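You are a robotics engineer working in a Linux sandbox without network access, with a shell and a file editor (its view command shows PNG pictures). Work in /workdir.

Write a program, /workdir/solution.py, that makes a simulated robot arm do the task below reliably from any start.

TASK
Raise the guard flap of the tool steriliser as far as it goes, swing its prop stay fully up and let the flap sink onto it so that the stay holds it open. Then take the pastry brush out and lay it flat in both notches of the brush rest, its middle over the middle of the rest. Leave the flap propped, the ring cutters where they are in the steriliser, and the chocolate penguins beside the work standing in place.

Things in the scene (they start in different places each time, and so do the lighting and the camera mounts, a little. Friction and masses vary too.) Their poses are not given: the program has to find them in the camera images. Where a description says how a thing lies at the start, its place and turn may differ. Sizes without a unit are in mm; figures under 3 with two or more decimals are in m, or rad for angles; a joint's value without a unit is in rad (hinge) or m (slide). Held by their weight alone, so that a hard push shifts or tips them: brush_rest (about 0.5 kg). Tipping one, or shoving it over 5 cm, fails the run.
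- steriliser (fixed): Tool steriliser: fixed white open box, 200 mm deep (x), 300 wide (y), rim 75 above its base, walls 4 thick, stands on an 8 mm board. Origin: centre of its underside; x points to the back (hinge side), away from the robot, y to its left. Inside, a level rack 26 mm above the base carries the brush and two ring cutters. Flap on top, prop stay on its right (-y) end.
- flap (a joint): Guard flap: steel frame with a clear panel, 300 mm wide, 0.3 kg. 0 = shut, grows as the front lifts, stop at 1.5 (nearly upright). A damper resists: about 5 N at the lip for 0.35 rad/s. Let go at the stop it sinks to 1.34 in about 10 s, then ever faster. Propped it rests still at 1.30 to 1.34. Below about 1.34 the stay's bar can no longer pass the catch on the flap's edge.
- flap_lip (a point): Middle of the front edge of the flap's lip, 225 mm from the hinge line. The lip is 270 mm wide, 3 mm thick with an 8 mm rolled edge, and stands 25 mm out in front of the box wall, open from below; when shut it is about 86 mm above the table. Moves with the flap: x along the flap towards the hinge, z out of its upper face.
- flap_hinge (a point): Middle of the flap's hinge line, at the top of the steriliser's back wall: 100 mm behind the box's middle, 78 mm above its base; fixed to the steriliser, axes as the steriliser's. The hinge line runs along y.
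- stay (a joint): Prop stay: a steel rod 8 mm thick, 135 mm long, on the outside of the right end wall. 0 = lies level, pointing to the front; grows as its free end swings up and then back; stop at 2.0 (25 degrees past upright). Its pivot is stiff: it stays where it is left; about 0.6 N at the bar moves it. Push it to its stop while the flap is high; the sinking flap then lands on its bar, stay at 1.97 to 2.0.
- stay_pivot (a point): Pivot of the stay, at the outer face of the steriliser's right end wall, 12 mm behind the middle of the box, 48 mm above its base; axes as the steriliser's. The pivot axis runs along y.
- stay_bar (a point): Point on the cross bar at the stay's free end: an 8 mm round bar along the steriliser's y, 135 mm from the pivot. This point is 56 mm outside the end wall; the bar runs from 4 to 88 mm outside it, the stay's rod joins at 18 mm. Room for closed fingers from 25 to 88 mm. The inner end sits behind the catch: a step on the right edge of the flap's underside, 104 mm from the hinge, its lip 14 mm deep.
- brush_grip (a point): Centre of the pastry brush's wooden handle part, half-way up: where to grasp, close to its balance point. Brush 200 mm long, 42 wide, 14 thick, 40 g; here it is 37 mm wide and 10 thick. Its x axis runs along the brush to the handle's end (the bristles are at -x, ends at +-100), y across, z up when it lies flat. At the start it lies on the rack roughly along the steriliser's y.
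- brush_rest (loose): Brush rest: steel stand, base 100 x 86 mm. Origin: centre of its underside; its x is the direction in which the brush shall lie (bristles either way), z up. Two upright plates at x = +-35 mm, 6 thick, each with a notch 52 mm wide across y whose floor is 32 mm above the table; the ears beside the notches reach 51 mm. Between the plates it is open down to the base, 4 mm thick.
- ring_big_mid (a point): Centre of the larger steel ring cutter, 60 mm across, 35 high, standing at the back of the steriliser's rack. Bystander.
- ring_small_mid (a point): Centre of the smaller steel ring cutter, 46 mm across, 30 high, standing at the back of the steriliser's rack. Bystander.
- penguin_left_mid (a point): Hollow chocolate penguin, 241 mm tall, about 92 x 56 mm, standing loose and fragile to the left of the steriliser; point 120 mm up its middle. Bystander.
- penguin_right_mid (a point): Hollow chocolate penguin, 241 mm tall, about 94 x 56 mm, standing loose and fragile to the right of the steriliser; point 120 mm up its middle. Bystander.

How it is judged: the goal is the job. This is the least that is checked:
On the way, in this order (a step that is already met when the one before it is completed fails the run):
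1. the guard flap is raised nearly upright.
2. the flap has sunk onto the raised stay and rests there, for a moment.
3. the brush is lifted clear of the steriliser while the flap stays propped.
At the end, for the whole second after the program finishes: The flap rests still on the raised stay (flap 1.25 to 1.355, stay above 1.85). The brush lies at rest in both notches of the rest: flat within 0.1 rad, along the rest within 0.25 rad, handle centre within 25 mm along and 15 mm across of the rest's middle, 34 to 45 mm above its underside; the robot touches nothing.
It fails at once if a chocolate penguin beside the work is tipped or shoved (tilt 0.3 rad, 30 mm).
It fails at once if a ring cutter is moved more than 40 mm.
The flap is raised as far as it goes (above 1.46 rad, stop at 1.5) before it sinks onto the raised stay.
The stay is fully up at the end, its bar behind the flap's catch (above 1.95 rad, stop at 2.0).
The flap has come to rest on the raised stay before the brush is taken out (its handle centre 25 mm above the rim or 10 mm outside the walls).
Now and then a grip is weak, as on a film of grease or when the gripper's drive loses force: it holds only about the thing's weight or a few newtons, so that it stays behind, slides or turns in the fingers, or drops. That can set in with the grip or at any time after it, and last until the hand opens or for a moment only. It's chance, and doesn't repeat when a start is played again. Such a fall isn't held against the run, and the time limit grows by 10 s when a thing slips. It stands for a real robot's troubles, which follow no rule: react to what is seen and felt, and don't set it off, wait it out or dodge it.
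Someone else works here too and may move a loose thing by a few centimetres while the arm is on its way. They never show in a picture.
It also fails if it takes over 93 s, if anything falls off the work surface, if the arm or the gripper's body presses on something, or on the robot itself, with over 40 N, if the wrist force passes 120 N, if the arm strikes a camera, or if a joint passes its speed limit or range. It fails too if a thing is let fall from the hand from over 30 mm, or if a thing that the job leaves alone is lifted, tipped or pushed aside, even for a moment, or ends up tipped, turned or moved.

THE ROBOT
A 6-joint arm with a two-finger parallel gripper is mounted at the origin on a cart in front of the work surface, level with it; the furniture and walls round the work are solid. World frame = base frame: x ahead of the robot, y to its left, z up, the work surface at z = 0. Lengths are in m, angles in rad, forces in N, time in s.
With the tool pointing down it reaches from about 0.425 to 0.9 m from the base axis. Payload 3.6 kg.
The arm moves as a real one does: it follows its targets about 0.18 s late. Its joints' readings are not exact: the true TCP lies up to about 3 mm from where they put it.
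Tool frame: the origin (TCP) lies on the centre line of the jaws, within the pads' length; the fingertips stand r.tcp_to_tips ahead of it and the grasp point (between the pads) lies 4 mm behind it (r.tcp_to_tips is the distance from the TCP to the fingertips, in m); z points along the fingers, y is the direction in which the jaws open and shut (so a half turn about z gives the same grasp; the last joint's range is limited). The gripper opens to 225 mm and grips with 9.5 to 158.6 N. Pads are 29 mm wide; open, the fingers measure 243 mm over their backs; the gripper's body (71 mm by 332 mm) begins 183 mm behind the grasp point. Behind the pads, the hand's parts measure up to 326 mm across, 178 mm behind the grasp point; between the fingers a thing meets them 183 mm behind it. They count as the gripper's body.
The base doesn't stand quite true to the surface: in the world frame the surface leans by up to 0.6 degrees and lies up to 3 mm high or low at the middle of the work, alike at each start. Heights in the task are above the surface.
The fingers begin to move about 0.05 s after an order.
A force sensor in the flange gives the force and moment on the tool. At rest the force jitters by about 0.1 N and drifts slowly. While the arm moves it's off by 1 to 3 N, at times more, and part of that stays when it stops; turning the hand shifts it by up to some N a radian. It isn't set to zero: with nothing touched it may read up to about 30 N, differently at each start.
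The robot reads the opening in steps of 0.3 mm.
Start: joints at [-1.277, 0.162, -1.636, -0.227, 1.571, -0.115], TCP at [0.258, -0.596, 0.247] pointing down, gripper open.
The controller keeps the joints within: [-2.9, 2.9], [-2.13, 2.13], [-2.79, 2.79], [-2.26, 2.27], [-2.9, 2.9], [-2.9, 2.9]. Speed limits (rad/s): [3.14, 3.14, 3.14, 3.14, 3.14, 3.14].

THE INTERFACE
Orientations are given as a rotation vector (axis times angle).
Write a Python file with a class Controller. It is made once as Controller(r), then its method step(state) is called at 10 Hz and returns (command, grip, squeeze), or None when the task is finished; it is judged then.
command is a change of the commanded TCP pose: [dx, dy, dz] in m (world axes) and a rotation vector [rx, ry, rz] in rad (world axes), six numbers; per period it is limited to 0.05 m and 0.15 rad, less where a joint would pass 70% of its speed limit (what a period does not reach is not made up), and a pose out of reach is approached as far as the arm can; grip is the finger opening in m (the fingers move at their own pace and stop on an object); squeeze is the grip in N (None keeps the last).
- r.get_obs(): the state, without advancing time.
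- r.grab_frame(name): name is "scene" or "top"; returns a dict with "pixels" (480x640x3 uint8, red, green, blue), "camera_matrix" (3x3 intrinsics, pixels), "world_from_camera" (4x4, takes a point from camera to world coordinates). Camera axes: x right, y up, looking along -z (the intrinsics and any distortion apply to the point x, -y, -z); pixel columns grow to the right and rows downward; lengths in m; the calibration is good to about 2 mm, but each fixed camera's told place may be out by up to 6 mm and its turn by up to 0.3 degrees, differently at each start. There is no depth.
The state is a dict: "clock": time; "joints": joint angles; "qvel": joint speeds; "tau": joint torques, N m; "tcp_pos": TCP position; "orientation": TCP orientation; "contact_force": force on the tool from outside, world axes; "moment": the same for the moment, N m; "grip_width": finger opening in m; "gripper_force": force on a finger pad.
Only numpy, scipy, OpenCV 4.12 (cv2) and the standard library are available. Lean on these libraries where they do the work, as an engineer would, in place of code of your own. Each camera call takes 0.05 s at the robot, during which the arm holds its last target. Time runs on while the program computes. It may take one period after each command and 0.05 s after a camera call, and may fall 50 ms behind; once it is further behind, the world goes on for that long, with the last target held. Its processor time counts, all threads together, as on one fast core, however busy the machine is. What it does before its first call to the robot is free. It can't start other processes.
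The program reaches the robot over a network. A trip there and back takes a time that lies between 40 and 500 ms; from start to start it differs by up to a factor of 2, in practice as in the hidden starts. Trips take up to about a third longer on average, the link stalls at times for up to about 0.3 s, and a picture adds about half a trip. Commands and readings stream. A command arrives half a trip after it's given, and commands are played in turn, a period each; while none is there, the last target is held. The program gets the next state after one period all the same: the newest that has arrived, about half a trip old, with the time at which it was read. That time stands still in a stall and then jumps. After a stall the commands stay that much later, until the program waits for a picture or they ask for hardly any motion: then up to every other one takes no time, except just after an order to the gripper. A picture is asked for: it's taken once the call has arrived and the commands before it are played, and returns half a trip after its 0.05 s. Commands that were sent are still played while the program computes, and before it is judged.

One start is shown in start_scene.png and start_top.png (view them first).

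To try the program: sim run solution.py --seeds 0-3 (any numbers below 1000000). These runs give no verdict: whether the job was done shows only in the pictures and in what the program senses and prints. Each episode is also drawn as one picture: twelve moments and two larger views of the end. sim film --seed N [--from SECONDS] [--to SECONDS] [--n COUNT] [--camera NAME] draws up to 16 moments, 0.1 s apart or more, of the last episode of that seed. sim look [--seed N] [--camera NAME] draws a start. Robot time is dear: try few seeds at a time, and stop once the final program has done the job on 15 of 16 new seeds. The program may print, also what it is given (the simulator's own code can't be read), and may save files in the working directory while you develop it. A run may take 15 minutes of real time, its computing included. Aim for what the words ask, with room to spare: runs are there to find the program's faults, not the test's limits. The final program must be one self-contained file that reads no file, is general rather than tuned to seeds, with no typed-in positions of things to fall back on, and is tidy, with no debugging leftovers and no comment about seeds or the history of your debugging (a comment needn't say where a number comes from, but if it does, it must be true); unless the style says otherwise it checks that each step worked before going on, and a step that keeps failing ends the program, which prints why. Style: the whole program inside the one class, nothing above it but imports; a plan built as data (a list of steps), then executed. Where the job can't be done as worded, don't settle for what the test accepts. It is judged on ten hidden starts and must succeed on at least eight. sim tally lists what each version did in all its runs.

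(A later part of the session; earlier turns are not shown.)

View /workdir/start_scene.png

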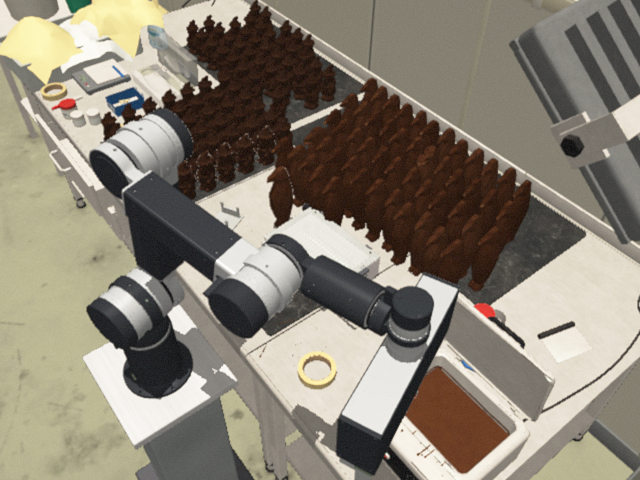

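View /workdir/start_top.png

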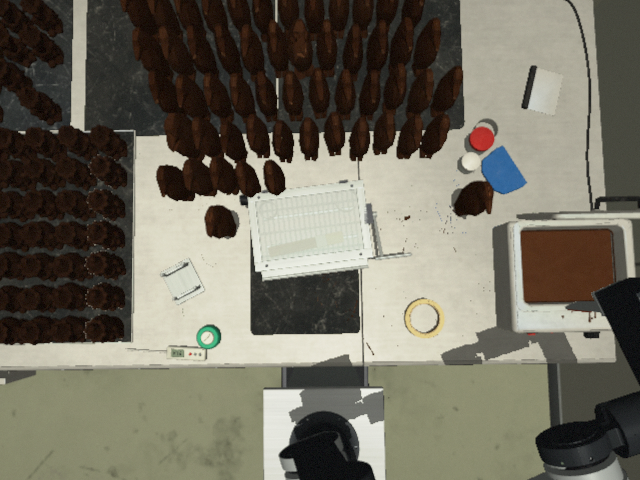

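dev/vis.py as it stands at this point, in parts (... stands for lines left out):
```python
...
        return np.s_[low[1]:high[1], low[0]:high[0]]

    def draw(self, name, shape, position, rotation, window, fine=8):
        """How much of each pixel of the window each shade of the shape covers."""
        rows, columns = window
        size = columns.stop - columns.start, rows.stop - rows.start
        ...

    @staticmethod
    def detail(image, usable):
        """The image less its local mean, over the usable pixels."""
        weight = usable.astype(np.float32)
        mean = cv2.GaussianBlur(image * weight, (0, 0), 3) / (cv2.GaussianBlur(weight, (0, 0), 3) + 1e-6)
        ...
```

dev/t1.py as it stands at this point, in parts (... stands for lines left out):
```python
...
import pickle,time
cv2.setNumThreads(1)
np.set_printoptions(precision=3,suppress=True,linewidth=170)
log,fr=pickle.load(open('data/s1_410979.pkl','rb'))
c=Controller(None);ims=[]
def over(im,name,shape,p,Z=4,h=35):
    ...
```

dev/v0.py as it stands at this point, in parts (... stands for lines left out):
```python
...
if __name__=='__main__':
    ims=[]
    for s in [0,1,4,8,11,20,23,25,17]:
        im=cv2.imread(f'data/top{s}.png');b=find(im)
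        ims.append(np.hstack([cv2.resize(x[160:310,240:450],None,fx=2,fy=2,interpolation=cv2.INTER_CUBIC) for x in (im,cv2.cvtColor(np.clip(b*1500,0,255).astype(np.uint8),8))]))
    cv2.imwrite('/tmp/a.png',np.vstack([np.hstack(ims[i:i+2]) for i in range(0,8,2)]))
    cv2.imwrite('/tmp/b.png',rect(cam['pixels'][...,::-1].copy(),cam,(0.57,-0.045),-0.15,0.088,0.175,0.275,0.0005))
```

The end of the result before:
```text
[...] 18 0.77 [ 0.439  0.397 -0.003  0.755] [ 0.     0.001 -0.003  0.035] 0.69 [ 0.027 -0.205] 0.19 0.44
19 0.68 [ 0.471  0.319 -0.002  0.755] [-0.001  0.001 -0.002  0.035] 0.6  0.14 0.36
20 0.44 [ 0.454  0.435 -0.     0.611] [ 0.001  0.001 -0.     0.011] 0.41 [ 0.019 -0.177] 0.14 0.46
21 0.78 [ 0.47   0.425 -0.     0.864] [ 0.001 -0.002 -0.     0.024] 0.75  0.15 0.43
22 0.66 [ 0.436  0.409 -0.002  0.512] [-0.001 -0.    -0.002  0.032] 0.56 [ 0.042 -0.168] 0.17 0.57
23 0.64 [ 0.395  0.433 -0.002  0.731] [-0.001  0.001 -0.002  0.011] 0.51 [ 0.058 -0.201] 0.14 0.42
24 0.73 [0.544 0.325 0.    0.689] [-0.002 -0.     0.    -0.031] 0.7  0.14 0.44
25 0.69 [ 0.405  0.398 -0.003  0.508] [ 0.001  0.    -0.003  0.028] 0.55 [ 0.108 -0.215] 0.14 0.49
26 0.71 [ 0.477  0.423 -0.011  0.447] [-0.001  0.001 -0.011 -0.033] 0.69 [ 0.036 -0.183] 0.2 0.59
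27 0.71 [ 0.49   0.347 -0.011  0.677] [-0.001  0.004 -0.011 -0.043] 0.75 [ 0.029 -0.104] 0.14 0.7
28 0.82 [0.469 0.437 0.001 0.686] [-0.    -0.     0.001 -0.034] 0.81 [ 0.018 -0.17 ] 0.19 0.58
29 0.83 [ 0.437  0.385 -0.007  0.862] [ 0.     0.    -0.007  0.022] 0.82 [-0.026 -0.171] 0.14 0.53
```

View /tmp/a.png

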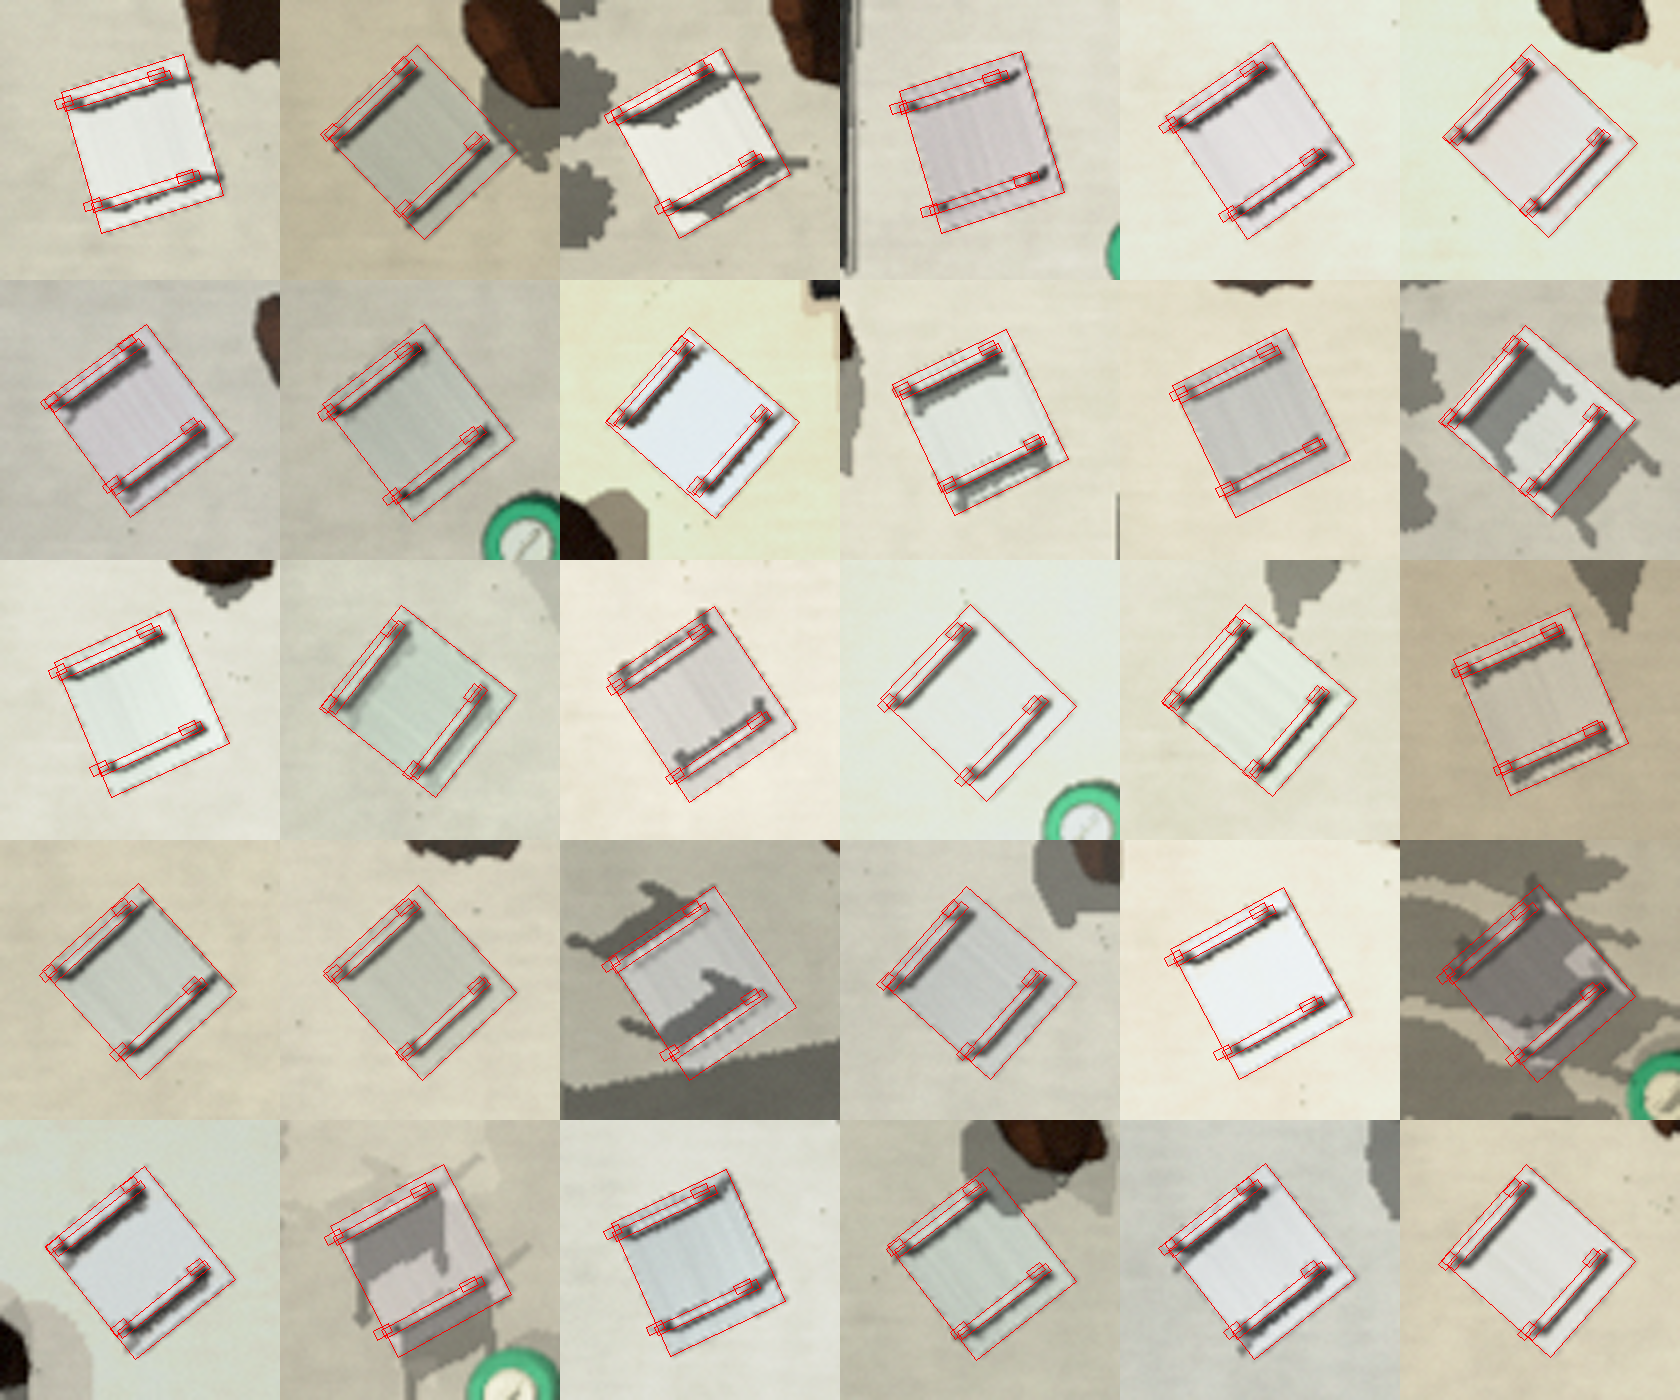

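```bash
cd /workdir; cat > solution.py <<'E'
import itertools

import cv2
import numpy as np
from scipy import ndimage
from scipy.optimize import least_squares
from scipy.spatial.transform import Rotation, Slerp


class Controller:
    """Props the steriliser's flap on its stay and lays the pastry brush in the brush rest.

    Flap and stay are pushed to their stops with the back of the closed fingers. The brush is
    gripped end to end: with the jaws across its handle the long gripper body would hit the
    propped flap. The cameras are corrected against the red finger pads as the job goes along.
    Level poses are (x, y, z, yaw, pitch); pitch raises the +x end.
    """

    class Failed(Exception):
        """A step did not work."""

    class Dropped(Failed):
        """The brush is no longer in the hand."""

    # Steriliser, in its own frame.
    BOARD = 0.008
    SCREWS = np.array([[x, y, 0.081] for x in (0.088, -0.088) for y in (0.12, -0.12)])
    HINGE, FLAP_LENGTH, FLAP_STOP = np.array([0.1, 0.0, 0.078]), 0.225, 1.5
    PIVOT, STAY_LENGTH, STAY_STOP = np.array([0.012, -0.15, 0.048]), 0.135, 2.0
    INSIDE = np.array([0.096, 0.146])
    RACK, RIM = 0.026, 0.075
    CUTTER_FRONT = 0.025

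    BRUSH_LENGTH, BRUSH_HALF_THICKNESS = 0.2, 0.007
    NOTCH_FLOOR, EAR_TOP, PLATE_X = 0.032, 0.051, 0.035
    PENGUIN_HEIGHT = 0.241

    # Hand.
    FULL_OPENING, SQUEEZE = 0.225, 15.0
    FINGER_THICKNESS, PAD_HALF_WIDTH = 0.012, 0.0145
    BODY_HALF_WIDTH, BODY_HALF_LENGTH, BODY_START = 0.036, 0.166, 0.182

    # Heights of the TCP: over the steriliser's rim, and over the penguins.
    CARRY_HEIGHT, CLEAR_HEIGHT = 0.125, 0.32

    # A shape is a list of boxes, lowest first: (low corner, high corner, shades of the x, y, z faces).
    # "looks" gives, per image channel, the usual value of each shade against the background.
    REST = dict(
        boxes=[((-0.05, -0.043, 0), (0.05, 0.043, 0.004), (1, 2, 3))]
        + [((x - 0.003, -0.036, 0.004), (x + 0.003, 0.036, 0.032), (1, 2, 3)) for x in (-0.035, 0.035)]
        + [((x - 0.003, y - 0.005, 0.032), (x + 0.003, y + 0.005, 0.051), (1, 2, 3))
           for x in (-0.035, 0.035) for y in (-0.031, 0.031)],
        looks={"light": (-1, -1, 0), "blue": (1, 1, 1)})
    BRUSH = dict(
        boxes=[((-0.027, -0.013, -0.005), (0.1, 0.013, 0.005), (1, 1, 2)),
               ((-0.1, -0.015, -0.005), (-0.055, 0.015, 0.005), (3, 3, 4))],
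        looks={"yellow": (0.6, 1, 0.6, 1)})
    PAD = dict(boxes=[((-0.0145, -0.0012, -0.05), (0.0145, 0.0012, 0.05), (1, 1, 1))], looks={"red": (1,)})

    GRID_STEP, GRID_LOW, GRID_SIZE = 0.003, np.array([0.15, -0.6]), (260, 440)

    def __init__(self, r):
        self.r = r
        self.state = self.position = self.rotation = None
        self.opening = self.FULL_OPENING
        self.told, self.cameras, self.marks = {}, {}, {"top": [], "scene": []}
        self.screw_pixels = self.screw_seen = self.box = self.brush = self.rest = None
        self.chocolate = self.belly_distance = self.head_distance = None
        self.in_hand = None
        self.side_steps = itertools.cycle((0.0, 0.004, -0.004))
        self.side_step = next(self.side_steps)
        # (name, action, step to go back to when it fails, tries)
        self.plan = [
            ("find steriliser", self.find_steriliser, "find steriliser", 3),
            ("calibrate", self.calibrate_at_lip, "calibrate", 3),
            ("raise flap", self.raise_flap, "raise flap", 3),
            ("raise stay", self.raise_stay, "raise flap", 3),
            ("let flap sink", self.let_flap_sink, "raise flap", 2),
            ("survey", self.survey, "survey", 3),
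            ("pick brush", self.pick_brush, "survey", 4),
            ("carry brush", self.carry_brush, "carry brush", 3),
            ("lay brush", self.lay_brush, "carry brush", 4),
            ("check brush", self.check_brush, "pick brush", 4),
        ]
        self.program = self.execute()

    def step(self, state):
        self.state = state
        if self.position is None:
            self.position, self.rotation = np.array(state["tcp_pos"]), Rotation.from_rotvec(state["orientation"])
        return next(self.program, None)

    def execute(self):
        names = [name for name, *_ in self.plan]
        failures, index = dict.fromkeys(names, 0), 0
        while index < len(self.plan):
            name, action, fallback, tries = self.plan[index]
            try:
                yield from action()
                index += 1
            except self.Failed as failure:
                failures[name] += 1
                print(f"{self.state['clock']:.1f} s: '{name}' failed: {failure}")
                if failures[name] == tries:
                    print(f"Giving up: '{name}' failed {tries} times.")
                    return
                index = names.index("check brush" if isinstance(failure, self.Dropped) else fallback)
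        print(f"{self.state['clock']:.1f} s: the flap is propped and the brush lies in the rest.")

    # ------------------------------------------------------------------ steps

    def find_steriliser(self):
        yield from self.wait(1)
        view = self.picture("top")
        self.map_chocolate(view)
        self.find_screws(view)
        self.place_box()

    def calibrate_at_lip(self):
        self.opening = 0.09
        yaw = self.box[3]
        yield from self.glide([self.straight_up(),
                               (self.on_box([-0.14, -0.12, 0.28]), self.hand(yaw, 0.2, 0.5)),
                               (self.on_box([-0.15, -0.09, 0.14]), self.hand(yaw, 0.5, 0.72))], 0.3)
        yield from self.settle()
        if not self.calibrate(self.picture("top")):
            raise self.Failed("the top camera does not show the finger pad")
        self.place_box()

    def raise_flap(self):
        hand = self.hand(self.box[3], 0.5, 0.72)

        def pose(angle):
            # The lip rides on the back of the finger; near the top the fingertip takes over.
            edge = self.HINGE + [0, -0.09, 0] + (self.FLAP_LENGTH - 0.002) * self.swing(angle)
            back = 0.014 + 0.02 * np.sin(max(0, angle + 0.5 - np.pi / 2))
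            return self.on_box(edge) + hand.apply([0, back, np.interp(angle, [0, 0.7], [0.022, 0.008])]), hand

        yield from self.push_to_stop(pose, -0.06, self.FLAP_STOP - 0.045, 0.08)

    def raise_stay(self):
        def pose(angle):
            hand = self.hand(self.box[3], np.interp(angle, [0.6, 1.8], [0.5, 0.1]),
                             np.interp(angle, [0.6, 1.8], [0.72, 0.4]))
            bar = self.PIVOT + [0, -0.06, 0] + self.STAY_LENGTH * self.swing(angle)
            return self.on_box(bar) + hand.apply([0, 0.014, np.interp(angle, [0, 0.6], [0.003, 0.008])]), hand

        yield from self.push_to_stop(pose, -0.07, self.STAY_STOP - 0.09, 0.13)

    def let_flap_sink(self):
        yield from self.stand_aside()
        views = self.look()
        if not all([self.calibrate(view) for view in views]):
            print("A camera does not show the finger pad; it keeps its calibration.")
        self.place_box()
        angle = self.flap_angle(views)
        for _ in range(8):
            yield from self.wait(12)
            before, angle = angle, self.flap_angle(self.look())
            if angle < 1.26:
                raise self.Failed(f"the flap sank past the stay, to {angle:.2f} rad")
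            if angle < 1.35 and abs(angle - before) < 0.008:
                return
        raise self.Failed(f"the flap does not come to rest on the stay, it is at {angle:.2f} rad")

    def survey(self):
        yield from self.stand_aside()
        views = self.look()
        self.map_chocolate(views[0])
        self.find_brush(views)
        beside = np.r_[self.on_box([-0.1, 0.37, -self.BOARD]), 0, 0]
        self.rest = self.locate(self.REST, self.without_chocolate(views), beside, 0.2, np.pi / 2, 0.004)
        if self.rest is None:
            raise self.Failed("the brush rest is not to be seen")

    def pick_brush(self):
        for _ in range(4):
            position, hand, self.opening, room = self.plan_grasp()
            yield from self.travel(np.r_[position[:2], max(self.CARRY_HEIGHT, position[2] + 0.06)], hand)
            yield from self.settle()
            views = self.look()
            self.calibrate(views[1])
            seen = self.track(self.BRUSH, views, self.brush)
            if seen is None:
                raise self.Failed("the brush is not where it was seen")
            moved = np.linalg.norm(seen[:2] - self.brush[:2]) > 0.004 or abs(seen[3] - self.brush[3]) > 0.05
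            if moved:
                self.brush = seen
            elif room < 0.002:
                yield from self.drag_brush()
            else:
                return (yield from self.grasp(position, hand))
        raise self.Failed("there is no room for the fingers at the ends of the brush")

    def carry_brush(self):
        if self.in_box(self.position):
            x, y, z = self.to_box(self.position)
            yield from self.glide([(self.on_box([-0.15, y, z]), self.rotation)], 0.15)
        for _ in range(3):
            position, hand, _ = self.plan_laying()
            yield from self.glide(self.route(np.r_[position[:2], self.CARRY_HEIGHT], hand), 0.18, 0.7)
            yield from self.settle()
            views = self.look()
            self.measure_grip(views)
            seen = self.track(self.REST, self.without_chocolate(views), self.rest)
            if seen is None:
                self.rest = yield from self.seek_rest_from_afar()
            elif np.linalg.norm(seen[:2] - self.rest[:2]) > 0.004 or abs(seen[3] - self.rest[3]) > 0.08:
                self.rest = seen
            else:
                return
        raise self.Failed("the brush rest does not keep its place")

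    def lay_brush(self):
        position, hand, ears = self.plan_laying()
        above = np.r_[position[:2], self.CARRY_HEIGHT], hand
        yield from self.glide([above, (position + [0, 0, ears + 0.006], hand)], 0.08)
        touch = yield from self.feel([0, 0, -1], ears + 0.014)
        if touch is None or touch[2] > position[2] + ears / 2:
            self.side_step = next(self.side_steps)
            yield from self.glide([above], 0.08)
            raise self.Failed("the brush met no notch floor" if touch is None else "the brush met an ear of the rest")
        self.in_hand, self.opening = None, self.FULL_OPENING
        self.brush = self.rest + [0, 0, self.NOTCH_FLOOR + self.BRUSH_HALF_THICKNESS, 0, 0]
        yield from self.wait(6)
        yield from self.glide([(self.position + hand.apply([0, 0, -0.04]), hand)], 0.08)

    def check_brush(self):
        yield from self.stand_aside()
        self.find_brush(self.look())
        along, across, up = self.turn(-self.rest[3]).apply(self.brush[:3] - self.rest[:3])
        askew = abs(np.sin(self.brush[3] - self.rest[3]))
        if abs(along) > 0.022 or abs(across) > 0.014 or not 0.03 < up < 0.047 or askew > 0.22 \
                or abs(self.brush[4]) > 0.09:
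            raise self.Failed(f"the brush is {along * 1e3:.0f} mm along, {across * 1e3:.0f} mm across and "
                              f"{up * 1e3:.0f} mm above the rest's origin, tilted {self.brush[4]:.2f} rad")

    # ------------------------------------------------------------------ actions

    def push_to_stop(self, pose, start, near_stop, speed):
        """Sweep the closed fingers along pose(angle), then feel for the joint's stop."""
        self.opening = 0.0
        entry, hand = pose(start)
        forward = self.turn(self.box[3]).apply([1, 0, 0])
        approach = [(entry - 0.03 * forward + [0, 0, 0.11], hand), (entry - 0.022 * forward + [0, 0, 0.022], hand)]
        if self.to_box(self.position)[1] > 0:
            approach[:0] = [self.straight_up(), (self.on_box([-0.14, -0.1, self.CLEAR_HEIGHT]), hand)]
        yield from self.glide(approach, 0.3)
        while self.state["grip_width"] > 0.003:
            yield from self.wait(1)
        try:
            yield from self.glide([(entry, hand)], 0.08, limit=15, ramp=2)
            yield from self.glide([pose(angle) for angle in np.linspace(start, near_stop, 30)], speed)
            touch = yield from self.feel(pose(near_stop + 0.08)[0] - pose(near_stop)[0], 0.02)
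            if touch is None:
                raise self.Failed("no stop was felt")
        finally:
            withdrawn = self.position - 0.035 * forward
        yield from self.glide([(withdrawn, self.rotation)], 0.15, limit=np.inf, ramp=2)

    def grasp(self, position, hand):
        """Lower the open jaws round the brush until the tips feel the ground, grip and lift."""
        above = self.position, hand
        if self.in_box(position):
            over_rim = self.box[2] + self.RIM + self.r.tcp_to_tips
            yield from self.glide([(np.r_[position[:2], over_rim + 0.006], hand)], 0.1)
            if self.plan_grasp()[3] < 0.008 and (yield from self.feel([0, 0, -1], 0.012)) is not None:
                raise self.Failed("a finger met the steriliser's rim")
        yield from self.glide([(position + [0, 0, 0.018], hand)], 0.06, limit=10)
        touch = yield from self.feel([0, 0, -1], 0.024)
        if touch is not None:
            if touch[2] > position[2] + 0.007:
                raise self.Failed("a finger landed on something")
            self.brush[2] += touch[2] - position[2]
            yield from self.glide([(self.position + [0, 0, 0.001], hand)], 0.02, limit=np.inf, ramp=1)
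        self.opening = self.BRUSH_LENGTH - 0.03
        yield from self.wait(9)
        width = self.state["grip_width"]
        if abs(width - self.BRUSH_LENGTH) > 0.008:
            self.opening = self.BRUSH_LENGTH + 0.012
            yield from self.wait(5)
            raise self.Failed(f"the jaws closed to {width * 1e3:.0f} mm, not on the brush's ends")
        offset = hand.inv().apply(self.brush[:3] - self.state["tcp_pos"]) * [1, 0, 1]
        self.in_hand = offset, hand.inv() * self.turn(*self.brush[3:])
        yield from self.glide([above], 0.08)

    def drag_brush(self):
        """Slide the brush away from the steriliser's walls with the fingertips on its handle."""
        self.opening = 0.0
        while self.state["grip_width"] > 0.003:
            yield from self.wait(1)
        top = self.brush[:3] + [0, 0, self.BRUSH_HALF_THICKNESS + self.r.tcp_to_tips]
        shift = np.r_[self.on_box([-0.04, 0, 0])[:2] - top[:2], 0]
        yield from self.glide([(top + [0, 0, 0.05], self.rotation), (top + [0, 0, 0.005], self.rotation)], 0.08)
        if (yield from self.feel([0, 0, -1], 0.013)) is None:
            raise self.Failed("the fingertips did not meet the brush")
        yield from self.glide([(self.position + [0, 0, -0.0006], self.rotation),
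                               (self.position + shift + [0, 0, -0.0006], self.rotation)], 0.03, limit=45)
        yield from self.wait(3)
        yield from self.glide([(np.r_[self.position[:2], self.CARRY_HEIGHT], self.rotation)], 0.1, limit=np.inf)
        self.brush[:3] += shift

    def seek_rest_from_afar(self):
        """Take the hand out of the cameras' way and search for the rest again."""
        yield from self.glide(self.route(np.r_[self.on_box([-0.15, 0, 0])[:2], self.CARRY_HEIGHT],
                                         self.hand(self.box[3] + np.pi / 2)), 0.18, 0.7)
        yield from self.settle()
        rest = self.locate(self.REST, self.without_chocolate(self.look()), self.rest, 0.1, np.pi / 2, 0.0005)
        if rest is None:
            raise self.Failed("the brush rest is not to be seen")
        return rest

    def stand_aside(self):
        """Hold the hand high on the left, where both cameras see the work and one whole pad."""
        position, hand = np.array([0.5, 0.42, self.CLEAR_HEIGHT]), self.hand(0.7, -0.35, -0.65)
        if np.linalg.norm(self.position - position) > 0.001:
            path = [self.straight_up()]
            if self.to_box(self.position)[1] < 0.1:
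                path.append((self.on_box([-0.12, 0.05, self.CLEAR_HEIGHT]), self.hand(0.7)))
            if self.position[2] < self.CARRY_HEIGHT + 0.03:
                yield from self.glide([(np.r_[self.position[:2], self.CARRY_HEIGHT + 0.03], self.rotation)], 0.2,
                                      ramp=2)
            self.opening = 0.12
            yield from self.glide(path + [(position, hand)], 0.3)
        yield from self.settle()

    # ------------------------------------------------------------------ planning

    def plan_grasp(self):
        """TCP position with the tips level with the brush's underside, hand, opening, and room to the walls."""
        hand = self.hand_along(self.brush[:3], *self.brush[3:])
        axis, side = hand.apply([0, 1, 0]), hand.apply([1, 0, 0])
        centre = self.brush[:3] + hand.apply([0, 0, self.BRUSH_HALF_THICKNESS - self.r.tcp_to_tips])
        widest = (self.FULL_OPENING - self.BRUSH_LENGTH) / 2
        gaps, room = [widest, widest], np.inf
        if self.in_box(centre):
            for i, sign in enumerate((1, -1)):
                back = centre + sign * (self.BRUSH_LENGTH / 2 + self.FINGER_THICKNESS) * axis
                x, y, _ = self.to_box(back + np.outer([-1, 1], self.PAD_HALF_WIDTH * side)).T
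                to_end_wall = self.INSIDE[1] - np.abs(y).max()
                gaps[i] = np.clip(to_end_wall / 2, 0.002, widest)
                room = min(room, to_end_wall - gaps[i], self.INSIDE[0] + x.min(), self.CUTTER_FRONT - x.max())
        else:
            fingers, body = self.clearance(centre, hand)
            if fingers < 0 or body < -0.012:
                raise self.Failed("the brush lies too close to a penguin to be gripped")
        return centre + (gaps[0] - gaps[1]) / 2 * axis, hand, self.BRUSH_LENGTH + sum(gaps), room

    def plan_laying(self):
        """TCP position and hand as the brush meets a notch floor, and the height of the ears above that.

        If the gripper's body would come near a penguin's head, that end of it is raised: the
        brush then meets one notch first and tips into the other when it is let go."""
        offset, turned = self.in_hand
        frame, options = self.turn(self.rest[3]), []
        for pitch, shift, flip in itertools.product((0, 0.1, -0.1, 0.18, -0.18), (0, 0.01, -0.01), (0, np.pi)):
            hand = self.turn(self.rest[3], pitch) * self.turn(flip) * turned.inv()
            height = self.NOTCH_FLOOR + self.BRUSH_HALF_THICKNESS + self.PLATE_X * abs(pitch) + shift * pitch
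            position = self.rest[:3] + frame.apply([shift, self.side_step, height]) - hand.apply(offset)
            if self.wrist_allows(position, hand):
                fingers, body = self.clearance(position, hand)
                merit = min(fingers, 0.015) + min(body, 0.012) - 0.02 * abs(pitch) - 0.3 * abs(shift)
                options.append((merit, position, hand))
        _, position, hand = max(options, key=lambda option: option[0])
        return position, hand, self.EAR_TOP - self.NOTCH_FLOOR

    def route(self, goal, hand):
        """Waypoints that take the hand, held low, round the penguins and the flap; or else over them."""
        start, yaws = self.position, (self.jaw_yaw(self.rotation), self.jaw_yaw(hand))
        if np.linalg.norm(goal - start) < 0.01:
            return [(goal, hand)]
        yaws = np.unwrap(yaws)
        shifts = np.linspace(-0.12, 0.12, 9)
        middle = (start + goal) / 2
        vias = np.array([[middle[0] + dx, middle[1] + dy, share]
                         for dx in shifts for dy in shifts for share in (0, 0.5, 1)])
        first, last = np.r_[start[:2], 0], np.r_[goal[:2], 1]
        part = np.linspace(0, 1, 15)[:, None, None]
        paths = np.concatenate([first + part * (vias - first), vias + part * (last - vias)])
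        yaw = np.interp(paths[..., 2], [0, 1], yaws)
        along = np.stack([np.cos(yaw), np.sin(yaw)], -1)
        spread = np.linspace(-1, 1, 9)[:, None, None, None]
        fingers = self.distance(self.belly_distance, paths[..., :2] + 0.115 * spread * along).min(0) - 0.02
        body = (paths[..., :2] + self.BODY_HALF_LENGTH * spread * along - self.box[:2]) \
            @ self.turn(self.box[3]).as_matrix()[:2, :2]
        to_flap = np.hypot(np.maximum(0.04 - body[..., 0], 0), np.maximum(np.abs(body[..., 1]) - 0.16, 0))
        free = np.minimum(fingers, to_flap.min(0) - self.BODY_HALF_WIDTH)
        too_near_base = np.maximum(0.45 - np.linalg.norm(paths[..., :2], axis=-1), 0).max(0)
        length = np.linalg.norm(np.diff(paths * [1, 1, 0.1], axis=0), axis=-1).sum(0)
        best = np.argmin(length + 3 * too_near_base + 2000 * (np.maximum(0.04 - free, 0) ** 2).mean(0))
        if free[:, best].min() < min(0.015, free[0, best] - 0.003, free[-1, best] - 0.003):
            return [self.straight_up(), (np.r_[goal[:2], self.CLEAR_HEIGHT], hand), (goal, hand)]
        halfway = Slerp([0, 1], Rotation.concatenate([self.rotation, hand]))(vias[best, 2])
        return [(np.r_[vias[best, :2], goal[2]], halfway), (goal, hand)]

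    def clearance(self, position, hand):
        """Distance of the open fingers from the penguins' bellies, and of the gripper's body from their heads."""
        back = self.FULL_OPENING / 2 + self.FINGER_THICKNESS
        fingers = position + hand.apply(self.corners((-self.PAD_HALF_WIDTH, -back, -0.1),
                                                     (self.PAD_HALF_WIDTH, back, -0.04)))
        body = position + hand.apply([[x, y, -self.BODY_START] for x in np.linspace(-1, 1, 3) * self.BODY_HALF_WIDTH
                                      for y in np.linspace(-1, 1, 17) * self.BODY_HALF_LENGTH])
        to_head = np.maximum(self.distance(self.head_distance, body), body[:, 2] - self.PENGUIN_HEIGHT)
        return self.distance(self.belly_distance, fingers).min(), to_head.min()

    def distance(self, field, points):
        cells = (points[..., :2] - self.GRID_LOW) / self.GRID_STEP
        return ndimage.map_coordinates(field, np.moveaxis(cells, -1, 0), order=1, mode="nearest")

    # ------------------------------------------------------------------ motion

    def command(self, position, rotation):
        if self.in_hand is not None and self.state["grip_width"] < self.BRUSH_LENGTH - 0.012:
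            self.brush = np.r_[self.state["tcp_pos"][:2], self.BRUSH_HALF_THICKNESS, 0, 0]
            self.in_hand = None
            raise self.Dropped("the brush slipped from the fingers")
        change = np.r_[position - self.position, (rotation * self.rotation.inv()).as_rotvec()]
        self.position, self.rotation = position, rotation
        return change, self.opening, self.SQUEEZE

    def wait(self, periods):
        for _ in range(periods):
            yield self.command(self.position, self.rotation)

    def settle(self):
        for _ in range(20):
            yield from self.wait(1)
            if np.abs(self.state["qvel"]).max() < 0.01 and np.linalg.norm(self.state["tcp_pos"] - self.position) < 0.003:
                return

    def glide(self, waypoints, speed, turn_rate=0.9, limit=30.0, ramp=4):
        """Move through (position, rotation) waypoints, rounded over ramp periods; back off if something is hit."""
        positions = np.array([self.position] + [position for position, _ in waypoints])
        rotations = Rotation.concatenate([self.rotation] + [rotation for _, rotation in waypoints])
        durations = np.maximum(np.linalg.norm(np.diff(positions, axis=0), axis=1) / speed,
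                               (rotations[1:] * rotations[:-1].inv()).magnitude() / turn_rate)
        knots = np.r_[0, np.cumsum(durations + 1e-6)]
        times = np.pad(np.linspace(0, knots[-1], int(np.ceil(knots[-1] * 10)) + 1), ramp - 1, "edge")[1:]
        positions = np.array([np.interp(times, knots, column) for column in positions.T]).T
        rotations = Slerp(knots, rotations)(times)
        unloaded, trail = self.state["contact_force"], [(self.position, self.rotation)]
        for i in range(len(times) - ramp + 1):
            force = np.linalg.norm(self.state["contact_force"] - unloaded)
            if force > limit:
                for pose in trail[:-9:-1]:
                    yield self.command(*pose)
                raise self.Failed(f"the hand met something with {force:.0f} N")
            trail.append((positions[i:i + ramp].mean(0), rotations[i:i + ramp].mean()))
            yield self.command(*trail[-1])

    def feel(self, direction, depth):
        """Creep along a direction; returns the TCP position at a touch, or None if there is none within depth.

        The target never leads the arm by more than a few millimetres, which bounds the force
        however late the readings are."""
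        direction = np.asarray(direction) / np.linalg.norm(direction)
        yield from self.settle()
        origin, start = self.position, self.state["tcp_pos"]
        forces, sent, idle = [self.state["contact_force"]], 0.0, 0
        while idle < 8:
            gone = (self.state["tcp_pos"] - start) @ direction
            if (np.median(forces[-8:], axis=0) - self.state["contact_force"]) @ direction > 3.5:
                touch = self.state["tcp_pos"]
                yield self.command(touch + (origin - touch - ((origin - touch) @ direction) * direction),
                                   self.rotation)
                return touch
            forces.append(self.state["contact_force"])
            ahead = np.clip(min(gone + 0.003, depth) - sent, 0, 0.0009)
            sent += ahead
            idle = idle + 1 if ahead < 1e-5 else 0
            yield self.command(origin + sent * direction, self.rotation)
        return None

    def travel(self, position, hand):
        """Go to a pose over the brush: directly when already there, otherwise over the penguins."""
        if np.linalg.norm(position[:2] - self.position[:2]) < 0.07 and self.in_box(position):
            yield from self.glide([(position, hand)], 0.15)
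        else:
            yield from self.glide([self.straight_up(), (np.r_[position[:2], self.CLEAR_HEIGHT], hand),
                                   (position, hand)], 0.28)

    def straight_up(self):
        return np.r_[self.position[:2], max(self.CLEAR_HEIGHT, self.position[2])], self.rotation

    # ------------------------------------------------------------------ geometry

    @staticmethod
    def turn(yaw, pitch=0.0):
        return Rotation.from_euler("ZY", [yaw, -pitch])

    @staticmethod
    def swing(angle):
        return np.array([-np.cos(angle), 0, np.sin(angle)])

    @staticmethod
    def corners(low, high):
        return np.array(list(itertools.product(*zip(low, high))), float)

    @staticmethod
    def hand(yaw, pitch=0.0, lean=0.0):
        """Fingers down and jaws along yaw; pitch raises the far end of the jaw line, lean rolls about it."""
        return Rotation.from_euler("ZYX", [yaw, -pitch, lean]) * Rotation.from_matrix(
            [[0, -1, 0], [-1, 0, 0], [0, 0, -1]])

    @staticmethod
    def jaw_yaw(hand):
        x, y, _ = hand.apply([0, -1, 0])
        return np.arctan2(y, x)

    def wrist_allows(self, position, hand):
        """Picks, of two hands half a turn apart, the one that keeps the last joint in its range."""
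        return np.sin(self.jaw_yaw(hand) - np.arctan2(position[1], position[0]) + 0.9) >= 0

    def hand_along(self, position, yaw, pitch):
        hand = self.hand(yaw, pitch)
        return hand if self.wrist_allows(position, hand) else self.hand(yaw + np.pi, -pitch)

    def on_box(self, points):
        return self.box[:3] + self.turn(self.box[3]).apply(points)

    def to_box(self, points):
        return self.turn(-self.box[3]).apply(points - self.box[:3])

    def in_box(self, point):
        return bool(np.all(np.abs(self.to_box(point)[:2]) < self.INSIDE))

    # ------------------------------------------------------------------ cameras

    def picture(self, name):
        return self.make_view(name, self.r.grab_frame(name), self.r.get_obs())

    def look(self):
        return [self.picture("top"), self.picture("scene")]

    def make_view(self, name, frame, state):
        if name not in self.told:
            self.told[name], self.cameras[name] = frame, frame["world_from_camera"]
        red, green, blue = cv2.split(frame["pixels"].astype(np.float32))
        grey = (red + green + blue) / 3
        warmth = cv2.blur(np.log((red + 8) / (green + 8)), (3, 3))
        dark = grey < 0.5 * np.percentile(grey, 85)
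        chocolate = (dark & (warmth > np.median(warmth[~dark]) + 0.1)).astype(np.uint8)
        chocolate = cv2.morphologyEx(chocolate, cv2.MORPH_CLOSE, np.ones((3, 3)))
        chocolate = cv2.morphologyEx(chocolate, cv2.MORPH_OPEN, cv2.getStructuringElement(cv2.MORPH_ELLIPSE, (15, 15)))
        return dict(name=name, state=state, usable=~self.robot_mask(name, state), chocolate=chocolate, grey=grey,
                    light=np.log(grey + 20), red=red - green, yellow=red - blue,
                    blue=np.log((blue + 20) / ((red + green) / 2 + 20)))

    def project(self, name, points, pose=None):
        pose = self.cameras[name] if pose is None else pose
        local = (np.asarray(points) - pose[:3, 3]) @ pose[:3, :3] * [1, -1, -1]
        image = local @ self.told[name]["camera_matrix"].T
        return image[..., :2] / image[..., 2:]

    def unproject(self, name, pixels, height):
        pose = self.cameras[name]
        rays = np.c_[pixels, np.ones(len(pixels))] @ np.linalg.inv(self.told[name]["camera_matrix"]).T
        rays = rays * [1, -1, -1] @ pose[:3, :3].T
        return pose[:3, 3] + rays * ((height - pose[2, 3]) / rays[:, 2])[:, None]

    def pixels_per_metre(self, name, point):
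        return self.told[name]["camera_matrix"][0, 0] / np.linalg.norm(point - self.cameras[name][:3, 3])

    def hand_mask(self, name, state, parts):
        """Pixels covered by boxes that are given in the tool frame."""
        mask = np.zeros(self.told[name]["pixels"].shape[:2], np.uint8)
        for part in parts:
            points = state["tcp_pos"] + Rotation.from_rotvec(state["orientation"]).apply(self.corners(*part))
            cv2.fillConvexPoly(mask, cv2.convexHull(self.project(name, points).round().astype(np.int32)), 1)
        return mask

    def robot_mask(self, name, state):
        """Pixels that the arm and the hand may cover."""
        half, q = state["grip_width"] / 2, state["joints"]
        mask = self.hand_mask(name, state, [
            ((-self.BODY_HALF_WIDTH, -self.BODY_HALF_LENGTH, -0.32),
             (self.BODY_HALF_WIDTH, self.BODY_HALF_LENGTH, -self.BODY_START)),
            *(((-0.016, sign * half, -0.19), (0.016, sign * (half + 0.014), 0.008)) for sign in (-1, 1))])
        pitches = np.cumsum([q[1], -q[2], q[3]])
        links = np.c_[np.sin(pitches), np.zeros(3), np.cos(pitches)] * [[0.4294], [0.3445], [0.2409]]
        shoulder, elbow, wrist, end = self.turn(q[0]).apply(np.cumsum([[0, 0.0748, 0.2799], *links], axis=0))
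        side = self.turn(q[0]).apply([0, -1, 0])
        flange = state["tcp_pos"] + Rotation.from_rotvec(state["orientation"]).apply([0, 0, -0.3])
        for a, b, radius in ((shoulder, elbow, 0.09), (elbow, elbow + 0.14 * side, 0.09),
                             (elbow + 0.1 * side, wrist + 0.1 * side, 0.06), (wrist, wrist + 0.11 * side, 0.08),
                             (wrist, end, 0.055), (end, flange, 0.055)):
            ends = self.project(name, [a, b]).round().astype(int).tolist()
            cv2.line(mask, *ends, 1, int(2 * radius * self.pixels_per_metre(name, (a + b) / 2)))
        return cv2.dilate(mask, np.ones((5, 5), np.uint8)) > 0

    def without_chocolate(self, views):
        """The views with the penguins, and the brush if it is in the hand, masked out."""
        masked = []
        for view in views:
            mask = view["chocolate"].copy()
            if self.in_hand is not None:
                offset = self.in_hand[0]
                mask |= self.hand_mask(view["name"], view["state"],
                                       [(offset - [0.017, 0.1, 0.007], offset + [0.017, 0.1, 0.007])])
            masked.append(dict(view, usable=view["usable"] & (cv2.dilate(mask, np.ones((5, 5), np.uint8)) == 0)))
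        return masked

    def calibrate(self, view):
        """Find the finger pad that faces the camera and refit the camera's pose to all such sightings."""
        name, state = view["name"], view["state"]
        hand = Rotation.from_rotvec(state["orientation"])
        facing = np.sign(hand.inv().apply(state["tcp_pos"] - self.cameras[name][:3, 3])[1])
        pad = state["tcp_pos"] + hand.apply([0, facing * (state["grip_width"] / 2 + 0.0012), self.r.tcp_to_tips - 0.05])
        view = dict(view, usable=np.ones_like(view["usable"]))
        _, rough, _ = self.search(self.PAD, view, pad, [hand], 0.025)
        change, quality = self.fit(self.PAD, [view], rough, hand, [0.005, 0.005, 0, 0, 0])
        if quality < 0.5:
            return False
        self.marks[name].append((pad, self.project(name, rough + change[:3])))
        points, pixels = map(np.array, zip(*self.marks[name]))

        def corrected(error):
            pose = self.told[name]["world_from_camera"].copy()
            pose[:3, 3] += 0.0035 * error[:3]
            pose[:3, :3] = Rotation.from_rotvec(0.003 * error[3:]).as_matrix() @ pose[:3, :3]
            return pose

        self.cameras[name] = corrected(least_squares(
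            lambda error: np.r_[(self.project(name, points, corrected(error)) - pixels).ravel() / 0.4, error],
            np.zeros(6)).x)
        return True

    # ------------------------------------------------------------------ finding things

    def find_screws(self, view):
        """Pick out the four dark screws at the corners of the shut flap."""
        grey = view["grey"]
        lines = np.ones((1, 5)), np.ones((5, 1)), np.eye(5), np.eye(5)[::-1]
        filled = np.min([cv2.morphologyEx(grey, cv2.MORPH_CLOSE, line.astype(np.uint8)) for line in lines], axis=0)
        spots = cv2.GaussianBlur((filled - grey) / (filled + 40), (0, 0), 0.8)
        peaks = (spots == ndimage.maximum_filter(spots, 5)) & (spots > 0.05) & view["usable"]
        rows, columns = np.nonzero(peaks & (cv2.blur(grey, (7, 7)) > 60) & (view["chocolate"] == 0))
        pixels = np.array([np.array(ndimage.center_of_mass(spots[r - 2:r + 3, c - 2:c + 3] ** 2))[::-1] + [c - 2, r - 2]
                           for r, c in np.clip(np.c_[rows, columns], 2, np.array(grey.shape) - 3)])
        points = self.unproject("top", pixels, self.BOARD + self.SCREWS[0, 2])[:, :2]
        weights = np.minimum(spots[rows, columns], 0.15)
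        spans = points[:, None] - points
        pairs = (np.abs(np.linalg.norm(spans, axis=2) - 2 * self.SCREWS[0, 1]) < 0.006) & (spans[..., 1] > 0.21)
        best = 0
        for i, j in np.argwhere(pairs & (points[:, 0] > 0.35) & (np.abs(points[:, 1]) < 0.35)):
            frame = self.turn(np.arctan2(-spans[i, j, 0], spans[i, j, 1]))
            for anchor in self.SCREWS[::2]:
                expected = points[i] + frame.apply(self.SCREWS - anchor)[:, :2]
                misses = np.linalg.norm(expected[:, None] - points, axis=2)
                support = weights * np.exp(-(misses / 0.005) ** 2)
                seen = support.max(1) > 0.03
                if seen.sum() >= 3 and support.max(1).sum() > best:
                    best, self.screw_seen, self.screw_pixels = support.max(1).sum(), seen, pixels[support.argmax(1)]
        if best == 0:
            raise self.Failed("the screws of the flap are not to be seen")

    def place_box(self):
        """The steriliser's pose from its screws, with the top camera's present calibration."""
        points = self.unproject("top", self.screw_pixels[self.screw_seen], self.BOARD + self.SCREWS[0, 2])
        screws = self.SCREWS[self.screw_seen]
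        x, y, yaw = least_squares(lambda p: (self.turn(p[2]).apply(screws) - points)[:, :2].ravel() + np.tile(
            p[:2], len(screws)), [*points.mean(0)[:2], 0]).x
        self.box = np.array([x, y, self.BOARD, yaw])

    def flap_angle(self, views):
        """The angle at which the flap's outline lies best on edges of the pictures."""
        angles, part = np.arange(0, 1.55, 0.002), np.linspace(0, 1, 25)[:, None]
        swings = np.array([self.swing(angle) for angle in angles])[:, None]
        merit = np.zeros(len(angles))
        for view in views:
            slopes = [cv2.Sobel(view["light"], cv2.CV_32F, dx, 1 - dx) / 8 for dx in (1, 0)]
            edges = [((0.227, -0.13), (0.227, 0.13))]
            if view["name"] == "scene":
                edges.append(((0.06, 0.15), (0.195, 0.15)))
            for start, end in edges:
                radius, y = (start + part * np.subtract(end, start)).T
                points = self.HINGE + radius[:, None] * swings + np.outer(y, [0, 1, 0])
                pixels = self.project(view["name"], self.on_box(points.reshape(-1, 3))).reshape(len(angles), -1, 2)
                du, dv = (pixels[:, -1] - pixels[:, 0]).T[..., None]
                gu, gv = (cv2.remap(slope, pixels.astype(np.float32), None, cv2.INTER_LINEAR) for slope in slopes)
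                merit += np.log(np.abs((gu * dv - gv * du) / np.hypot(du, dv)).mean(1) + 0.01)
        return angles[np.argmax(ndimage.gaussian_filter1d(merit, 3))]

    def map_chocolate(self, view):
        """Signed distance over the table from the penguins: at belly height, and where they reach full height."""
        seen = view["chocolate"]
        self.chocolate = seen if self.chocolate is None else np.where(view["usable"], seen, self.chocolate)
        grid = self.GRID_LOW + self.GRID_STEP * np.moveaxis(np.indices(self.GRID_SIZE), 0, -1)

        def section(height):
            pixels = self.project("top", np.dstack([grid, np.full(self.GRID_SIZE, height)]))
            return cv2.remap(self.chocolate, pixels.astype(np.float32), None, cv2.INTER_NEAREST)

        def signed(inside):
            return self.GRID_STEP * (cv2.distanceTransform(1 - inside, cv2.DIST_L2, 5)
                                     - cv2.distanceTransform(inside, cv2.DIST_L2, 5))

        self.belly_distance = signed(section(0.11))
        self.head_distance = signed(section(0.06) & section(0.22))

    def find_brush(self, views):
        guess = self.brush
        if guess is None:
            guess = np.r_[self.on_box([0, 0, self.RACK + self.BRUSH_HALF_THICKNESS]), 0, 0]
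        brush = self.locate(self.BRUSH, views, guess, 0.15, np.pi, 0.01, 0.1)
        if brush is None:
            raise self.Failed("the brush is not to be seen")
        self.brush = brush

    def measure_grip(self, views):
        """Correct the brush's pose in the hand by what the cameras show."""
        state = views[1]["state"]
        hand, (offset, turned) = Rotation.from_rotvec(state["orientation"]), self.in_hand
        change, quality = self.fit(self.BRUSH, views, state["tcp_pos"] + hand.apply(offset), hand * turned,
                                   [0.003, 0.003, 0.001, 0.03, 0])
        if quality > 0.4:
            self.in_hand = offset + hand.inv().apply(change[:3]), hand.inv() * self.turn(change[3]) * hand * turned

    def track(self, shape, views, pose):
        """The present pose of a thing that was last seen at pose, or None."""
        change, quality = self.fit(shape, views, pose[:3], self.turn(*pose[3:]), [0.01, 0.01, 0, 0.1, 0])
        if quality > 0.35:
            return pose + change
        return self.locate(shape, views[::-1], pose, 0.08, 0.6, 0)

    def locate(self, shape, views, guess, reach, yaw_reach, height_slack, pitch_slack=0.0):
        """Search the first view round a guess and refine in all views; the pose, or None if nothing fits."""
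        yaws = guess[3] + np.arange(-yaw_reach, yaw_reach, 0.1)
        _, position, index = self.search(shape, views[0], guess[:3], [self.turn(yaw) for yaw in yaws], reach)
        rotation = self.turn(yaws[index])
        if pitch_slack:
            position = self.search_height(shape, views, position, rotation)
        change, quality = self.fit(shape, views, position, rotation, [0.02, 0.02, height_slack, 0.3, pitch_slack])
        return np.r_[position, yaws[index], 0] + change if quality > 0.3 else None

    def search_height(self, shape, views, position, rotation):
        """Slide a shape along the first view's line of sight to where it suits the second view best."""
        pixel = self.project(views[0]["name"], position)
        places = [self.unproject(views[0]["name"], [pixel], z)[0] for z in np.arange(0.005, 0.1, 0.005)]
        return max(places, key=lambda place: self.search(shape, views[1], place, [rotation], 0.004)[0])

    def window(self, name, shape, position, rotation, margin):
        points = np.vstack([self.corners(low, high) for low, high, _ in shape["boxes"]])
        pixels = self.project(name, position + rotation.apply(points))
        size = np.array(self.told[name]["pixels"].shape[1::-1])
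        low = np.clip(np.floor(pixels.min(0)) - margin, 0, size - 8).astype(int)
        high = np.clip(np.ceil(pixels.max(0)) + margin, low + 8, size).astype(int)
        return np.s_[low[1]:high[1], low[0]:high[0]]

    def draw(self, name, shape, position, rotation, window, fine=6):
        """How much of each pixel of the window each shade of the shape covers."""
        rows, columns = window
        size = columns.stop - columns.start, rows.stop - rows.start
        shades = np.zeros((size[1] * fine, size[0] * fine), np.uint8)
        matrix = rotation.as_matrix()
        eye = (self.cameras[name][:3, 3] - position) @ matrix
        for low, high, shade in shape["boxes"]:
            pixels = self.project(name, position + self.corners(low, high) @ matrix.T)
            pixels = ((pixels - [columns.start, rows.start] + 0.5) * fine - 0.5) * 16
            pixels = pixels.round().astype(np.int32).reshape(2, 2, 2, 2)
            for axis in range(3):
                if not low[axis] <= eye[axis] <= high[axis]:
                    face = pixels.take(int(eye[axis] > high[axis]), axis).reshape(4, 2)[[0, 1, 3, 2]]
                    cv2.fillConvexPoly(shades, face, shade[axis], shift=4)
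        cover = [cv2.blur(cv2.compare(shades, shade, cv2.CMP_EQ), (fine, fine), anchor=(0, 0))[::fine, ::fine]
                 for shade in range(1, len(next(iter(shape["looks"].values()))) + 1)]
        return np.array([cv2.GaussianBlur(c.astype(np.float32) / 255, (0, 0), 0.6) for c in cover])

    @staticmethod
    def detail(image, usable):
        """The image less its local mean, over the usable pixels."""
        weight = usable.astype(np.float32)
        mean = cv2.GaussianBlur(image * weight, (15, 15), 3) / (cv2.GaussianBlur(weight, (15, 15), 3) + 1e-6)
        return (image - mean) * weight

    def search(self, shape, view, centre, rotations, reach):
        """Template search within reach of a point: best score, its position and the index of its rotation."""
        name = view["name"]
        pad = int(np.ceil(reach * self.pixels_per_metre(name, centre)))
        details = view.setdefault("details", {})
        for channel in shape["looks"].keys() - details.keys():
            details[channel] = self.detail(view[channel], view["usable"])
        padded = {channel: np.pad(details[channel], pad) for channel in shape["looks"]}
        found = []
        for index, rotation in enumerate(rotations):
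            window = rows, columns = self.window(name, shape, centre, rotation, 4)
            cover = self.draw(name, shape, centre, rotation, window, 4)
            near = ndimage.maximum_filter(cover.sum(0), 7) > 0.5
            score = 0
            for channel, look in shape["looks"].items():
                template = self.detail(np.tensordot(np.float32(look), cover, 1), np.ones_like(near)) * near
                area = padded[channel][rows.start:rows.stop + 2 * pad, columns.start:columns.stop + 2 * pad]
                energy = np.abs(cv2.matchTemplate(area ** 2, near.astype(np.float32), cv2.TM_CCORR))
                match = cv2.matchTemplate(area, template / (np.linalg.norm(template) + 1e-6), cv2.TM_CCORR)
                score = score + match / np.sqrt(energy + 0.05 * energy.mean() + 1e-6)
            _, best, _, at = cv2.minMaxLoc(score)
            found.append((best, self.unproject(name, [self.project(name, centre) + at - pad], centre[2])[0], index))
        return max(found, key=lambda candidate: candidate[0])

    def fit(self, shape, views, position, rotation, slack):
        """Refine a pose by drawing the shape and comparing it with the views.

        slack is the doubt in (x, y, z, yaw, pitch), 0 for what is fixed. Returns the change of
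        these five and the share of the pictures' detail round the shape that it explains."""
        slack = np.array(slack)
        free = np.eye(5)[slack > 0]
        steps = free @ [6e-4, 6e-4, 6e-4, 0.012, 0.012]
        patches = []
        for view in views:
            window = self.window(view["name"], shape, position, rotation, 6)
            cover = self.draw(view["name"], shape, position, rotation, window, 2).sum(0)
            usable = view["usable"][window] & (ndimage.maximum_filter(cover, 9) > 0.3)
            if cover[usable].sum() > 0.35 * cover.sum() > 0:
                images = np.array([self.detail(view[channel][window], usable)[usable] for channel in shape["looks"]])
                patches.append((view["name"], window, usable, images.T / (images.std(1) + 1e-6)))
        if not patches:
            return np.zeros(5), 0.0

        def misfits(values):
            change = values @ free
            turned = self.turn(change[3]) * rotation * self.turn(0, change[4])
            for name, window, usable, images in patches:
                cover = self.draw(name, shape, position + change[:3], turned, window)
                basis = np.array([self.detail(shade, usable)[usable] for shade in cover]).T
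                colours = np.linalg.solve(basis.T @ basis + 0.1 * np.eye(len(cover)), basis.T @ images)
                yield from (images - basis @ colours).T

        def residual(values):
            robust = (np.arcsinh(misfit / level) for misfit, level in zip(misfits(values), noise))
            return np.concatenate([*robust, 3 * values / (free @ slack)])

        def jacobian(values):
            base = residual(values)
            return np.array([residual(values + step) - base for step in np.diag(steps)]).T / steps

        values = np.zeros(len(free))
        for _ in range(2):
            noise = [misfit.std() + 1e-3 for misfit in misfits(values)]
            values = least_squares(residual, values, jacobian, x_scale=4 * steps, ftol=3e-3, max_nfev=5).x
        return values @ free, float(np.mean([1 - misfit.var() for misfit in misfits(values)]))
E
cat > dev/t2.py <<'E'
import sys;sys.path.insert(0,'.')
from solution import *
import pickle,time,types
cv2.setNumThreads(1)
np.set_printoptions(precision=4,suppress=True,linewidth=170)
log,fr=pickle.load(open('data/s1_410979.pkl','rb'))
c=Controller(types.SimpleNamespace(tcp_to_tips=.008))
V=[[c.make_view(n,f[n],f['st']) for n in('top','scene')] for f in fr]
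def T(n,f):
    t=time.time();r=f();print(n,r,round(time.time()-t,2));return r
T('view',lambda:c.make_view('top',fr[0]['top'],fr[0]['st']) and 0)
T('choc',lambda:c.map_chocolate(V[0][0]));T('screw',lambda:c.find_screws(V[0][0]));c.place_box();print(c.box)
of=c.fit
def fit(*a):
    r=of(*a);print('   fit',r);return r
c.fit=fit
for k,j in((1,0),(4,0),(4,1),(5,1)):
    T('cal',lambda:c.calibrate(V[k][j]));n=V[k][j]['name'];print([c.project(n,p)-u for p,u in c.marks[n]],[c.project(n,p,c.told[n]['world_from_camera'])-u for p,u in c.marks[n]])
c.place_box();print(c.box)
for k in range(6): T('flap',lambda:c.flap_angle(V[k]))
T('brush',lambda:c.find_brush(V[4]));print(c.brush,c.to_box(c.brush[:3]))
T('track',lambda:c.track(c.BRUSH,V[5],c.brush))
T('track',lambda:c.track(c.BRUSH,V[5],c.brush+[.02,.02,0,0,0]))
for k in(1,4,5): c.rest=T('rest',lambda:c.locate(c.REST,c.without_chocolate(V[k]),np.r_[c.on_box([-.1,.37,-.008]),0,0],.2,np.pi/2,.004))
print(c.plan_grasp())
ims=[]
for k in (1,2,5):
    row=[]
    for j,n in enumerate(('top','scene')):
        im=fr[k][n]['pixels'][...,::-1].copy();im[~V[k][j]['usable'],1]+=50;im[V[k][j]['chocolate']>0,0]=160;row.append(im)
    ims.append(np.hstack(row))
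cv2.imwrite('/tmp/a.png',np.vstack(ims))
ims=[]
for s in range(30):
    im=cv2.imread(f'data/top{s}.png');v=c.make_view('top',dict(fr[0]['top'],pixels=im[...,::-1]),fr[0]['st']);c.find_screws(v);c.place_box();print(s,c.box[[0,1,3]],c.screw_seen.sum(),end='; ')
    im[v['chocolate']>0,0]=200;ims.append(im[130:350,100:320])
cv2.imwrite('/tmp/b.png',np.vstack([np.hstack(ims[i:i+6]) for i in range(0,30,6)]))
E
OMP_NUM_THREADS=1 python3 dev/t2.py
```

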